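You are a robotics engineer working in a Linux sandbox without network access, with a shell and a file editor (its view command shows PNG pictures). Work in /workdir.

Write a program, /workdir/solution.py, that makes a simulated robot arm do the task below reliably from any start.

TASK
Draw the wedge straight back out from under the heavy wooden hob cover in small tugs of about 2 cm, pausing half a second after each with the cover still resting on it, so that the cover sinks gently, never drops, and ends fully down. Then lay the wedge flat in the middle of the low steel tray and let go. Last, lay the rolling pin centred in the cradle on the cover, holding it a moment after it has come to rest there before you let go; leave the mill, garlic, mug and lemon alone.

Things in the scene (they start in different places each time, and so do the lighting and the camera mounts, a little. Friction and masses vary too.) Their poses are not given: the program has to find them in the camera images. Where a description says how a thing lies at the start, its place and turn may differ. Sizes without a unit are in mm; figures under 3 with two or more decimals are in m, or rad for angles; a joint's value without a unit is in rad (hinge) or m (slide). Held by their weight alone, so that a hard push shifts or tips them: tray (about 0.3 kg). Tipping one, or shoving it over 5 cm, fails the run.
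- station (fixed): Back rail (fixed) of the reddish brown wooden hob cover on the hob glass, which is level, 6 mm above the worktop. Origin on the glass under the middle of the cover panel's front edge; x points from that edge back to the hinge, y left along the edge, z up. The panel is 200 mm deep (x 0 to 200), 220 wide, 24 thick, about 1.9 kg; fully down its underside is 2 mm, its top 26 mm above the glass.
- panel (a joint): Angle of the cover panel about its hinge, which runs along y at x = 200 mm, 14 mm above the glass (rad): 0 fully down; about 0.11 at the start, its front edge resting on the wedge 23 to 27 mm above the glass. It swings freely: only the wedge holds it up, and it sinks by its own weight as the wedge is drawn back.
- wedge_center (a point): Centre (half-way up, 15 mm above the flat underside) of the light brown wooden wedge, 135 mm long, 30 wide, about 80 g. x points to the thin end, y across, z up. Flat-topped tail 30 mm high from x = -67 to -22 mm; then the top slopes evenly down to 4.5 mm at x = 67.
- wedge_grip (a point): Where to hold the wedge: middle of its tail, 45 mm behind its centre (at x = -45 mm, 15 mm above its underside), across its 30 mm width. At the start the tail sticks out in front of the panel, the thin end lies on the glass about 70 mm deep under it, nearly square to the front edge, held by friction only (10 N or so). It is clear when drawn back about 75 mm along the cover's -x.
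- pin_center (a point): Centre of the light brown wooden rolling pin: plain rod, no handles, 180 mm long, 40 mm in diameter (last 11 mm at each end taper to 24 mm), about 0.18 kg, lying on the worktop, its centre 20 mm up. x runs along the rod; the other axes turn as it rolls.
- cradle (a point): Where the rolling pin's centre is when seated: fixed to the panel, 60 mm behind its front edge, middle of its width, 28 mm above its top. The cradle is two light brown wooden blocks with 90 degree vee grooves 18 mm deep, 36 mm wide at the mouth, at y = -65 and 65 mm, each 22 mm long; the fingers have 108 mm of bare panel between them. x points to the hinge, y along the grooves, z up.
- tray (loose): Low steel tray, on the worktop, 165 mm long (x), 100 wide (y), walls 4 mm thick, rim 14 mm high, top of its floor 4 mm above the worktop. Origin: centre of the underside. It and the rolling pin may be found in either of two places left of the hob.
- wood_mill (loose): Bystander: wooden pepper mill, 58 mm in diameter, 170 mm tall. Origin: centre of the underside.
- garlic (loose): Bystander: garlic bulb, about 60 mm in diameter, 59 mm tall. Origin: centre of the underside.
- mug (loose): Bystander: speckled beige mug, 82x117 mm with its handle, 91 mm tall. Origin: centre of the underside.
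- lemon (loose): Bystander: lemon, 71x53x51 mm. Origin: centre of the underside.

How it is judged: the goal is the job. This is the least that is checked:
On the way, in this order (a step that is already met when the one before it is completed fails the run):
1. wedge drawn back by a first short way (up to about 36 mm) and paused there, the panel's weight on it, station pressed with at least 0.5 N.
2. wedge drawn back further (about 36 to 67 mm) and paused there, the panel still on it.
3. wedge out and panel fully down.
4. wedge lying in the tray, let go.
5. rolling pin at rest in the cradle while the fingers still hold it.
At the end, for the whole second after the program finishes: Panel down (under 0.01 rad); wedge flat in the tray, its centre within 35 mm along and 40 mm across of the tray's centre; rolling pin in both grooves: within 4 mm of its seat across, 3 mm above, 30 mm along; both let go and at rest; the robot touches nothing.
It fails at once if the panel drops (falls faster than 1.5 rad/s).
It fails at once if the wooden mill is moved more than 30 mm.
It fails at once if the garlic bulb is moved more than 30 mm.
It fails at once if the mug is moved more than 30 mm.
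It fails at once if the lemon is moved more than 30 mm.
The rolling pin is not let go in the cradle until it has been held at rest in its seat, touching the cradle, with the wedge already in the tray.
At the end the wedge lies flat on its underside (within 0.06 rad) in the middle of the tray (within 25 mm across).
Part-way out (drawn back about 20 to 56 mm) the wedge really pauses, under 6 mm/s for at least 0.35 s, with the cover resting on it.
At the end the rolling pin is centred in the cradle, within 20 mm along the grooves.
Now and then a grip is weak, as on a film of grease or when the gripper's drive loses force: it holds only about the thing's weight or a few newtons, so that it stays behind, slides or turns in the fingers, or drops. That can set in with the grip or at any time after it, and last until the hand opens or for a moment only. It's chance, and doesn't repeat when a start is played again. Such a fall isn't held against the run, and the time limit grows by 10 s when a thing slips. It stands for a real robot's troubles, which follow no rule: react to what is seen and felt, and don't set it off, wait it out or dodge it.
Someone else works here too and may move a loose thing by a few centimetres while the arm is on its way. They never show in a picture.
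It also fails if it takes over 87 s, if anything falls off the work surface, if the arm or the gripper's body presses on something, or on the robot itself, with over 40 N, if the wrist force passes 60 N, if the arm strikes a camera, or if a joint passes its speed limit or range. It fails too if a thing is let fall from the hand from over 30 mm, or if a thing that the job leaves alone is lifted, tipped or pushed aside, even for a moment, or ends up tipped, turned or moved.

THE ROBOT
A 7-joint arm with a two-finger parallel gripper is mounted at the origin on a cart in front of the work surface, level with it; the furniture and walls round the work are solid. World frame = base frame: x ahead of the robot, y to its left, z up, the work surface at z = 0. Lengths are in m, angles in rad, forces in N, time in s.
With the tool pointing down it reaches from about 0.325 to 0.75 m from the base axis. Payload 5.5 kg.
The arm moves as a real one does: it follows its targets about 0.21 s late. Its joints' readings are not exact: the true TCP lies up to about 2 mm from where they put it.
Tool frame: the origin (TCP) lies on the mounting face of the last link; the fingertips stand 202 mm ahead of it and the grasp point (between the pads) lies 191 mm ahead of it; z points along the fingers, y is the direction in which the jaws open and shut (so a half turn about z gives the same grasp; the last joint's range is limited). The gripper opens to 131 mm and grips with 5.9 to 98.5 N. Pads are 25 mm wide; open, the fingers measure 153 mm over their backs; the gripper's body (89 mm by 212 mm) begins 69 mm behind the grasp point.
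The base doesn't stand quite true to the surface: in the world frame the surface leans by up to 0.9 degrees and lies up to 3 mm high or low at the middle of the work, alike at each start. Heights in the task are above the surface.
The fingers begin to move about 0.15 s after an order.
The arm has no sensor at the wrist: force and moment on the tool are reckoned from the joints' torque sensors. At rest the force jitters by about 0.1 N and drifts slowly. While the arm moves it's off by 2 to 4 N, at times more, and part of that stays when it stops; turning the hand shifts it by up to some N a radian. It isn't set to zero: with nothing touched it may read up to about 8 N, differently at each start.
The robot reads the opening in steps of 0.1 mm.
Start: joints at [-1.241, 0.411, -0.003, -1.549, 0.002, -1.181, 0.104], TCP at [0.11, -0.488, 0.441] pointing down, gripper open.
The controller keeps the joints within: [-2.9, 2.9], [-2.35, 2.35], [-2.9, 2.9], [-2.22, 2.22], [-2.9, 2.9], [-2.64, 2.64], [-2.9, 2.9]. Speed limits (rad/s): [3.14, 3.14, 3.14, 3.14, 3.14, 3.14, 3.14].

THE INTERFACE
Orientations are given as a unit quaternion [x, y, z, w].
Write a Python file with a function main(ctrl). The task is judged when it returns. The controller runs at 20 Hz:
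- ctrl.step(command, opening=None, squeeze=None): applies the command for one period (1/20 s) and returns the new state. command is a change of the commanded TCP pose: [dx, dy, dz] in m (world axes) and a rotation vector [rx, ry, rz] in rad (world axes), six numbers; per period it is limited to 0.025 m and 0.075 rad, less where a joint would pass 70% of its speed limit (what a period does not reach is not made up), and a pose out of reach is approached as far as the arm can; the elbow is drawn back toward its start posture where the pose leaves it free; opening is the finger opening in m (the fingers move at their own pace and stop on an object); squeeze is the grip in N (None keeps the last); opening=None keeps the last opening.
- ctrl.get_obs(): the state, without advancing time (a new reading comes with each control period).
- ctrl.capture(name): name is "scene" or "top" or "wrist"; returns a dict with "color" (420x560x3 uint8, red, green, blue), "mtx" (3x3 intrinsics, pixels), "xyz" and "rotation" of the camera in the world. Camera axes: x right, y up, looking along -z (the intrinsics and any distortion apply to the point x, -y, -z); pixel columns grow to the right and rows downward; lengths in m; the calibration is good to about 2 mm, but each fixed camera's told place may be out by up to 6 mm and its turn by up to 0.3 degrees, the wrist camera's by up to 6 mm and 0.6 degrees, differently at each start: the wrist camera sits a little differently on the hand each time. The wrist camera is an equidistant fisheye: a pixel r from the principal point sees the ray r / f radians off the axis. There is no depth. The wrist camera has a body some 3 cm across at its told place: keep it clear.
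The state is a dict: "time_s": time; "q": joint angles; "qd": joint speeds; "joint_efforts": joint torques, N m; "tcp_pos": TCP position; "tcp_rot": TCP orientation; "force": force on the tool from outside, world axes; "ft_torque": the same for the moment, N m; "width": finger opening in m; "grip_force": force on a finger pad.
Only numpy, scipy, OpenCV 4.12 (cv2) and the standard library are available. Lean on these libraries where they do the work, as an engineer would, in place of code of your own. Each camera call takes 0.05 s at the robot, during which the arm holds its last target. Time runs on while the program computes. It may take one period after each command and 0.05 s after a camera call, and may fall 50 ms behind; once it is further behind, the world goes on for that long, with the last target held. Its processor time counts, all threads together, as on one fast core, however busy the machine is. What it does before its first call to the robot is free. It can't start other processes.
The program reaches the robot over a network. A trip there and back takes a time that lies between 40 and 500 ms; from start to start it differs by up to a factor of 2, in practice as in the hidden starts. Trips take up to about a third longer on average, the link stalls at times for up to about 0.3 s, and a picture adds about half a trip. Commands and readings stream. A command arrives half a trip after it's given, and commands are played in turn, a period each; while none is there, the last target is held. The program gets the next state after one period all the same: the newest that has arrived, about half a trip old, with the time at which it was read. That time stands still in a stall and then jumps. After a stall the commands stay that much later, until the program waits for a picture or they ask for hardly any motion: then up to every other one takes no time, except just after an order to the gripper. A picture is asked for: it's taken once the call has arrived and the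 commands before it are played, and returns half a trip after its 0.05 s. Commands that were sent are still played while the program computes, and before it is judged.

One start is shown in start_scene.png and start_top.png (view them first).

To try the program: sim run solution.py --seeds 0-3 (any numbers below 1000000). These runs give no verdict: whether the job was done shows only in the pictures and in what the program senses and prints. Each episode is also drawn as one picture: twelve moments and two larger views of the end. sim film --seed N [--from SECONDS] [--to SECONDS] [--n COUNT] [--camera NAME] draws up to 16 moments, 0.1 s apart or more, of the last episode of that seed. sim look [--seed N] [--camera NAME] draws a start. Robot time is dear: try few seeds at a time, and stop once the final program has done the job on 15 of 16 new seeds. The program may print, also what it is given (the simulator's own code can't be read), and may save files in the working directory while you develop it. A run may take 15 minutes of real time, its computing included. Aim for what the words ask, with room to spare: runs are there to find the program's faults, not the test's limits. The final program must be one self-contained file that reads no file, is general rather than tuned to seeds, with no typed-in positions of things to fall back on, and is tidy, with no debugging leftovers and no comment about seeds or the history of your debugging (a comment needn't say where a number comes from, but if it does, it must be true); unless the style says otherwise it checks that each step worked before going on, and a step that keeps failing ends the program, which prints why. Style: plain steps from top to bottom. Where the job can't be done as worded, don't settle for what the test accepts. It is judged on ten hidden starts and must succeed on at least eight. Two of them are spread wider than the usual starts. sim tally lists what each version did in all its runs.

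View /workdir/start_scene.png

View /workdir/start_top.png

```bash
cd /workdir; ls -la; sim --help; sim run --help; sim look --help; sim film --help; nproc; python3 -V
```

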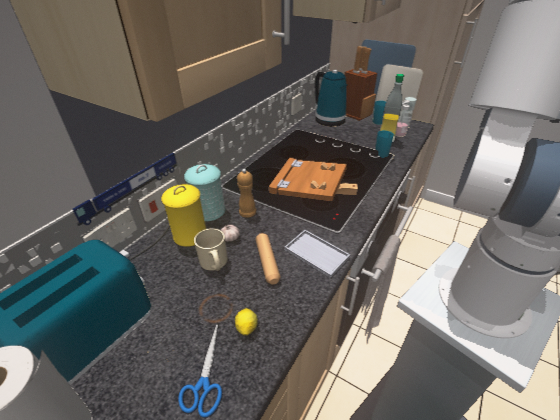

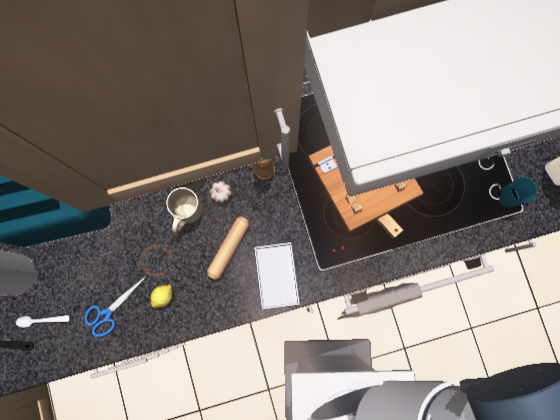

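```text
total 664
drwxr-xr-x  3 agent agent   4096 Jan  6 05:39 .
drwxr-xr-x 23 root  root    4096 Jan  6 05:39 ..
drwxr-xr-x  2 agent agent   4096 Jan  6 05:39 pics
-rw-r--r--  1 agent agent 376145 Jan  1  1970 start_scene.png
-rw-r--r--  1 agent agent 289273 Jan  1  1970 start_top.png
usage: sim [-h] {run,look,film,tally} ...

positional arguments:
  {run,look,film,tally}

options:
  -h, --help            show this help message and exit
usage: sim run [-h] [--seeds SEEDS] [--film] program

positional arguments:
  program

options:
  -h, --help     show this help message and exit
  --seeds SEEDS
  --film
usage: sim look [-h] [--seed SEED] [--camera CAMERA]

options:
  -h, --help       show this help message and exit
  --seed SEED
  --camera CAMERA
usage: sim film [-h] [--seed SEED] [--from START] [--to STOP] [--n N]
                [--camera CAMERA]

options:
  -h, --help       show this help message and exit
  --seed SEED
  --from START
  --to STOP
  --n N
  --camera CAMERA
4
Python 3.13.15
```

```bash
cd /workdir; ls pics; sim tally; for s in 1 2 3; do sim look --seed $s; done; sim look --seed 1 --camera wrist; ls -la pics; python3 -c "import matplotlib" ; pip list 2>/dev/null
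```

```text
no runs yet
picture: /workdir/pics/look_1.png
picture: /workdir/pics/look_2.png
picture: /workdir/pics/look_3.png
picture: /workdir/pics/look_4.png
total 1412
drwxr-xr-x 2 agent agent   4096 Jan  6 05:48 .
drwxr-xr-x 3 agent agent   4096 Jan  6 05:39 ..
-rw-r--r-- 1 agent agent 379571 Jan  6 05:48 look_1.png
-rw-r--r-- 1 agent agent 389618 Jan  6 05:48 look_2.png
-rw-r--r-- 1 agent agent 383365 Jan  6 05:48 look_3.png
-rw-r--r-- 1 agent agent 275111 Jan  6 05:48 look_4.png
Traceback (most recent call last):
  File "<string>", line 1, in <module>
    import matplotlib
ModuleNotFoundError: No module named 'matplotlib'
```

```bash
cd /workdir; python3 -c "
import cv2,numpy as np
a=[cv2.imread(f'pics/look_{i}.png') for i in (1,2,3,4)]
print([x.shape for x in a])
cv2.imwrite('m.png',np.vstack([np.hstack(a[:2]),np.hstack(a[2:])]))"
```

View /workdir/m.png

```text
[(420, 560, 3), (420, 560, 3), (420, 560, 3), (420, 560, 3)]
```

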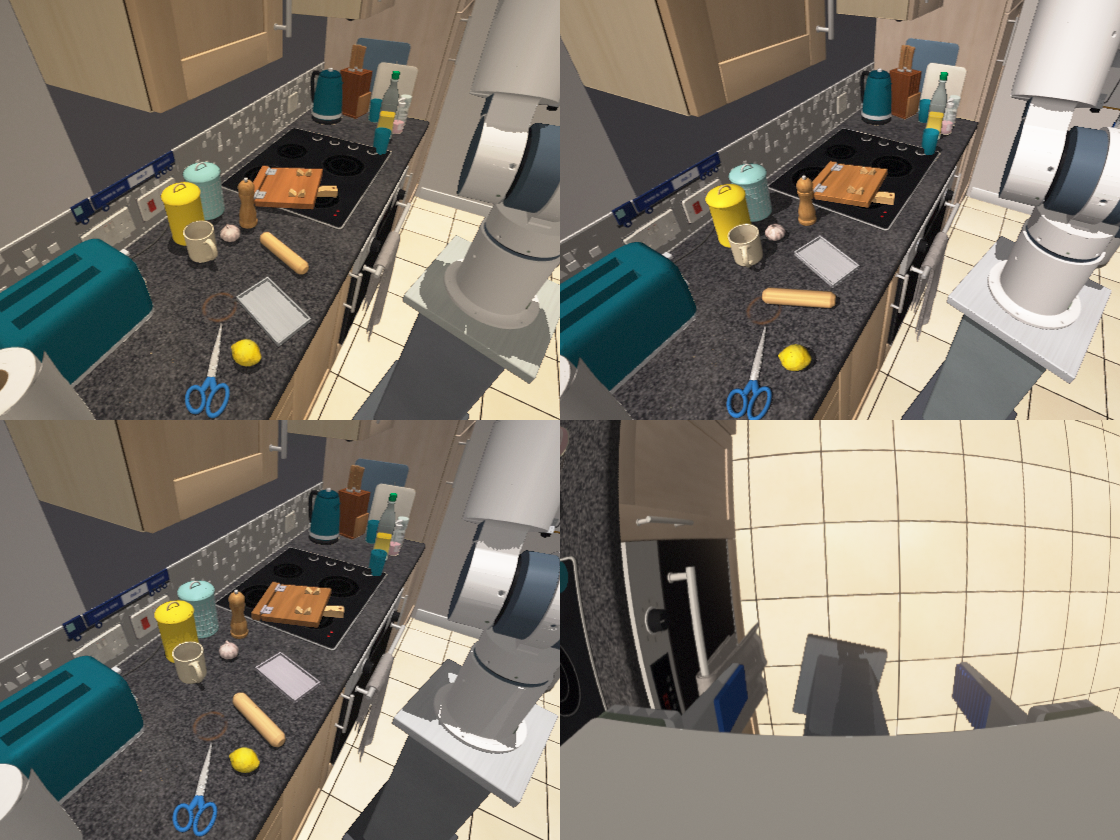

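```bash
cd /workdir; mkdir -p data; cat > cap.py <<'E'
import pickle, time, os, numpy as np
def main(ctrl):
    d={n:ctrl.capture(n) for n in ("scene","top","wrist")}
    d['obs']=ctrl.get_obs()
    np.set_printoptions(precision=4,suppress=True)
    k=f"{time.time():.3f}"
    pickle.dump(d,open(f'/workdir/data/s_{k}.pkl','wb'))
    print(k)
    for n in ("scene","top","wrist"): print(n,{a:np.round(b,4).tolist() for a,b in d[n].items() if a!='color'})
    print(d['obs'])
E
sim run cap.py --seeds 0-11 | cut -c1-700 | head -60; ls data
```

```text
seed 0: ran (1.79 s)
  peaks (forces smoothed over 0.04 s; joint_speed as a share of its limit): {'wrist_N': 0.14, 'joint_speed': 0.0}
  printed:
    1799215505.746
    scene {'mtx': [[333.2229, 0.0, 280.9438], [0.0, 333.2229, 210.4075], [0.0, 0.0, 1.0]], 'xyz': [-0.024, 0.7299, 0.6952], 'rotation': [-0.1681, 0.3975, 0.8439, -0.3188]}
    top {'mtx': [[522.2281, 0.0, 279.6259], [0.0, 522.2281, 218.0762], [0.0, 0.0, 1.0]], 'xyz': [0.3306, 0.1945, 1.3738], 'rotation': [0.0589, -0.0552, -0.704, 0.7056]}
    wrist {'mtx': [[325.1923, 0.0, 277.6059], [0.0, 325.1923, 209.0431], [0.0, 0.0, 1.0]], 'xyz': [0.1401, -0.5642, 0.4217], 'rotation': [0.0144, -0.1355, 0.9846, -0.11]}
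    {'time_s': 0.4583, 'q': array([-1.2413,  0.4114, -0.0022, -1.5491,  0.0027, -1.1811,  0.1039]), 'qd': array([ 0.0007,  0.0009,  0.0004,  0.0001,  0.0007,  0.0001, -0.0005]), 'joint_efforts': array([ -2.3057, -86.1424,  -6.5493,  32.7906,  -3.029 ,   0.8162,
             0.1185]), 'tcp_pos': array([ 0.1108, -0.4876,  0.4404]), 'tcp_rot': array([ 0.7813, -0.6242,  0.0004, -0.0007]), 'force': array([ 2.0882,  2.806 , -5.0454]), 'ft_torque': array([ 0.5044, -0.1117,  0.1459]), 'grip_force': 0.0, 'width': 0.13112700000000002}
seed 1: ran (1.72 s)
  peaks (forces smoothed over 0.04 s; joint_speed as a share of its limit): {'wrist_N': 0.14, 'joint_speed': 0.0}
  printed:
    1799215504.935
    scene {'mtx': [[333.2229, 0.0, 280.9438], [0.0, 333.2229, 210.4075], [0.0, 0.0, 1.0]], 'xyz': [-0.0079, 0.7483, 0.698], 'rotation': [-0.1714, 0.3964, 0.8342, -0.3431]}
    top {'mtx': [[522.2281, 0.0, 279.6259], [0.0, 522.2281, 218.0762], [0.0, 0.0, 1.0]], 'xyz': [0.3304, 0.1839, 1.3692], 'rotation': [-0.049, 0.0478, 0.7122, -0.6986]}
    wrist {'mtx': [[325.1923, 0.0, 277.6059], [0.0, 325.1923, 209.0431], [0.0, 0.0, 1.0]], 'xyz': [0.1401, -0.5642, 0.4217], 'rotation': [0.0144, -0.1355, 0.9846, -0.11]}
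    {'time_s': 0.3917, 'q': array([-1.2413,  0.4114, -0.0022, -1.5491,  0.0027, -1.1811,  0.1039]), 'qd': array([-0.0011, -0.0003, -0.0002,  0.0005, -0.0012,  0.0008, -0.0001]), 'joint_efforts': array([ -0.4407, -84.2882,  -5.2527,  29.3325,  -1.7467,  -0.6462,
             0.0291]), 'tcp_pos': array([ 0.1108, -0.4876,  0.4404]), 'tcp_rot': array([ 0.7813, -0.6242,  0.0004, -0.0007]), 'force': array([-0.0611, -3.8197, -1.4185]), 'ft_torque': array([0.0173, 0.0015, 0.0335]), 'grip_force': 0.0, 'width': 0.13112700000000002}
seed 2: ran (1.72 s)
  peaks (forces smoothed over 0.04 s; joint_speed as a share of its limit): {'wrist_N': 0.14, 'joint_speed': 0.0}
  printed:
    1799215506.067
    scene {'mtx': [[333.2229, 0.0, 280.9438], [0.0, 333.2229, 210.4075], [0.0, 0.0, 1.0]], 'xyz': [-0.0287, 0.7295, 0.7037], 'rotation': [-0.1656, 0.3963, 0.8369, -0.3392]}
    top {'mtx': [[522.2281, 0.0, 279.6259], [0.0, 522.2281, 218.0762], [0.0, 0.0, 1.0]], 'xyz': [0.3165, 0.1761, 1.3979], 'rotation': [-0.0599, 0.0512, 0.7155, -0.6942]}
    wrist {'mtx': [[325.1923, 0.0, 277.6059], [0.0, 325.1923, 209.0431], [0.0, 0.0, 1.0]], 'xyz': [0.1401, -0.5642, 0.4217], 'rotation': [0.0144, -0.1355, 0.9846, -0.11]}
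    {'time_s': 0.3833, 'q': array([-1.2413,  0.4114, -0.0022, -1.5491,  0.0027, -1.1811,  0.1039]), 'qd': array([-0.0009, -0.0008, -0.0006,  0.0006, -0.    , -0.0003, -0.0002]), 'joint_efforts': array([ -0.712 , -85.6763,  -5.5161,  31.2456,  -2.4884,  -0.1706,
             0.0749]), 'tcp_pos': array([ 0.1108, -0.4876,  0.4404]), 'tcp_rot': array([ 0.7813, -0.6242,  0.0004, -0.0007]), 'force': array([-0.4168, -0.9178, -4.6118]), 'ft_torque': array([ 0.0777, -0.3499,  0.0552]), 'grip_force': 0.0, 'width': 0.13112700000000002}
seed 3: ran (1.63 s)
  peaks (forces smoothed over 0.04 s; joint_speed as a share of its limit): {'wrist_N': 0.14, 'joint_speed': 0.0}
  printed:
    1799215504.893
    scene {'mtx': [[333.2229, 0.0, 280.9438], [0.0, 333.2229, 210.4075], [0.0, 0.0, 1.0]], 'xyz': [-0.0192, 0.7412, 0.7081], 'rotation': [-0.1631, 0.3987, 0.8311, -0.3517]}
    top {'mtx': [[522.2281, 0.0, 279.6259], [0.0, 522.2281, 218.0762], [0.0, 0.0, 1.0]], 'xyz': [0.3318, 0.1757, 1.3929], 'rotation': [-0.0548, 0.0472, 0.7099, -0.7006]}
    wrist {'mtx': [[325.1923, 0.0, 277.6059], [0.0, 325.1923, 209.0431], [0.0, 0.0, 1.0]], 'xyz': [0.14, -0.5642, 0.4217], 'rotation': [0.0144, -0.1355, 0.9846, -0.11]}
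    {'time_s': 0.3167, 'q': array([-1.2413,  0.4114, -0.0021, -1.5491,  0.0027, -1.1811,  0.1039]), 'qd': array([ 0.0002, -0.0004,  0.0002,  0.0001, -0.0002,  0.0012,  0.0003]), 'joint_efforts': array([ -1.6858, -82.5889,  -5.7479,  29.5762,  -2.1689,  -0.0363,
             0.0635]), 'tcp_pos': array([ 0.1108, -0.4876,  0.4404]), 'tcp_rot': array([ 0.7813, -0.6242,  0.0004, -0.0007]), 'force': array([1.403 , 0.6922, 1.4245]), 'ft_torque': array([-0.0211, -0.0937,  0.0742]), 'grip_force': 0.0, 'width': 0.13112700000000002}
seed 4: ran (1.77 s)
  peaks (forces smoothed over 0.04 s; joint_speed as a share of its limit): {'wrist_N': 0.14, 'joint_speed': 0.0}
  printed:
    1799215509.634
    scene {'mtx': [[333.2229, 0.0, 280.9438], [0.0, 333.2229, 210.4075], [0.0, 0.0, 1.0]], 'xyz': [-0.0128, 0.7519, 0.7197], 'rotation': [-0.1613, 0.3951, 0.8385, -0.3389]}
    top {'mtx': [[522.2281, 0.0, 279.6259], [0.0, 522.2281, 218.0762], [0.0, 0.0, 1.0]], 'xyz': [0.3326, 0.1821, 1.3658], 'rotation': [-0.058, 0.0575, 0.7163, -0.693]}
    wrist {'mtx': [[325.1923, 0.0, 277.6059], [0.0, 325.1923, 209.0431], [0.0, 0.0, 1.0]], 'xyz': [0.1401, -0.5642, 0.4217], 'rotation': [0.0144, -0.1355, 0.9846, -0.11]}
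    {'time_s': 0.4417, 'q': array([-1.2413,  0.4114, -0.0022, -1.5491,  0.0027, -1.1811,  0.1039]), 'qd': array([ 0.0008,  0.0006,  0.0011,  0.0011,  0.0004, -0.0005, -0.0002]), 'joint_efforts': array([  1.4537, -83.8559,  -2.857 ,  30.6628,  -0.4518,   0.1718,
             0.2012]), 'tcp_pos': array([ 0.1108, -0.4876,  0.4404]), 'tcp_rot': array([ 0.7813, -0.6242,  0.0004, -0.0007]), 'force': array([-5.022 , -1.0042, -1.1028]), 'ft_torque': array([-0.1876,  0.7015,  0.2283]), 'grip_force': 0.0, 'width': 0.13112700000000002}
seed 5: ran (1.79 s)
  peaks (forces smoothed over 0.04 s; joint_speed as a share of its limit): {'wrist_N': 0.14, 'joint_speed': 0.0}
  printed:
    1799215510.029
    scene {'mtx': [[333.2229, 0.0, 280.9438], [0.0, 333.2229, 210.4075], [0.0, 0.0, 1.0]], 'xyz': [-0.0171, 0.7575, 0.6967], 'rotation': [-0.1781, 0.4096, 0.8286, -0.3375]}
    top {'mtx': [[522.2281, 0.0, 279.6259], [0.0, 522.2281, 218.0762], [0.0, 0.0, 1.0]], 'xyz': [0.3069, 0.1821, 1.3957], 'rotation': [-0.0613, 0.0581, 0.7117, -0.6974]}
    wrist {'mtx': [[325.1923, 0.0, 277.6059], [0.0, 325.1923, 209.0431], [0.0, 0.0, 1.0]], 'xyz': [0.1401, -0.5642, 0.4217], 'rotation': [0.0144, -0.1355, 0.9846, -0.11]}
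    {'time_s': 0.45, 'q': array([-1.2413,  0.4114, -0.0022, -1.5491,  0.0027, -1.1811,  0.1039]), 'qd': array([ 0.0001, -0.    ,  0.0007,  0.0003,  0.0002, -0.0001,  0.0008]), 'joint_efforts': array([  0.0054, -82.8706,  -4.5823,  28.0621,  -1.5131,  -1.7919,
            -0.53  ]), 'tcp_pos': array([ 0.1108, -0.4876,  0.4404]), 'tcp_rot': array([ 0.7813, -0.6242,  0.0004, -0.0007]), 'force': array([ 0.0251, -3.5575, -0.8201]), 'ft_torque': array([-1.2187,  0.0589, -0.5283]), 'grip_force': 0.0, 'width': 0.13112700000000002}
seed 6: ran (1.78 s)
  peaks (forces smoothed over 0.04 s; joint_speed as a share of its limit): {'wrist_N': 0.14, 'joint_speed': 0.0}
  printed:
    1799215510.461
    scene {'mtx': [[333.2229, 0.0, 280.9438], [0.0, 333.2229, 210.4075], [0.0, 0.0, 1.0]], 'xyz': [-0.0064, 0.7576, 0.7208], 'rotation': [-0.1705, 0.3985, 0.8404, -0.3253]}
    top {'mtx': [[522.2281, 0.0, 279.6259], [0.0, 522.2281, 218.0762], [0.0, 0.0, 1.0]], 'xyz': [0.3147, 0.1633, 1.3965], 'rotation': [0.058, -0.0508, -0.6968, 0.7131]}
s_1799215504.893.pkl
s_1799215504.935.pkl
s_1799215505.746.pkl
s_1799215506.067.pkl
s_1799215509.634.pkl
s_1799215510.029.pkl
s_1799215510.461.pkl
s_1799215511.254.pkl
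s_1799215514.764.pkl
s_1799215515.130.pkl
s_1799215516.023.pkl
s_1799215516.291.pkl
```

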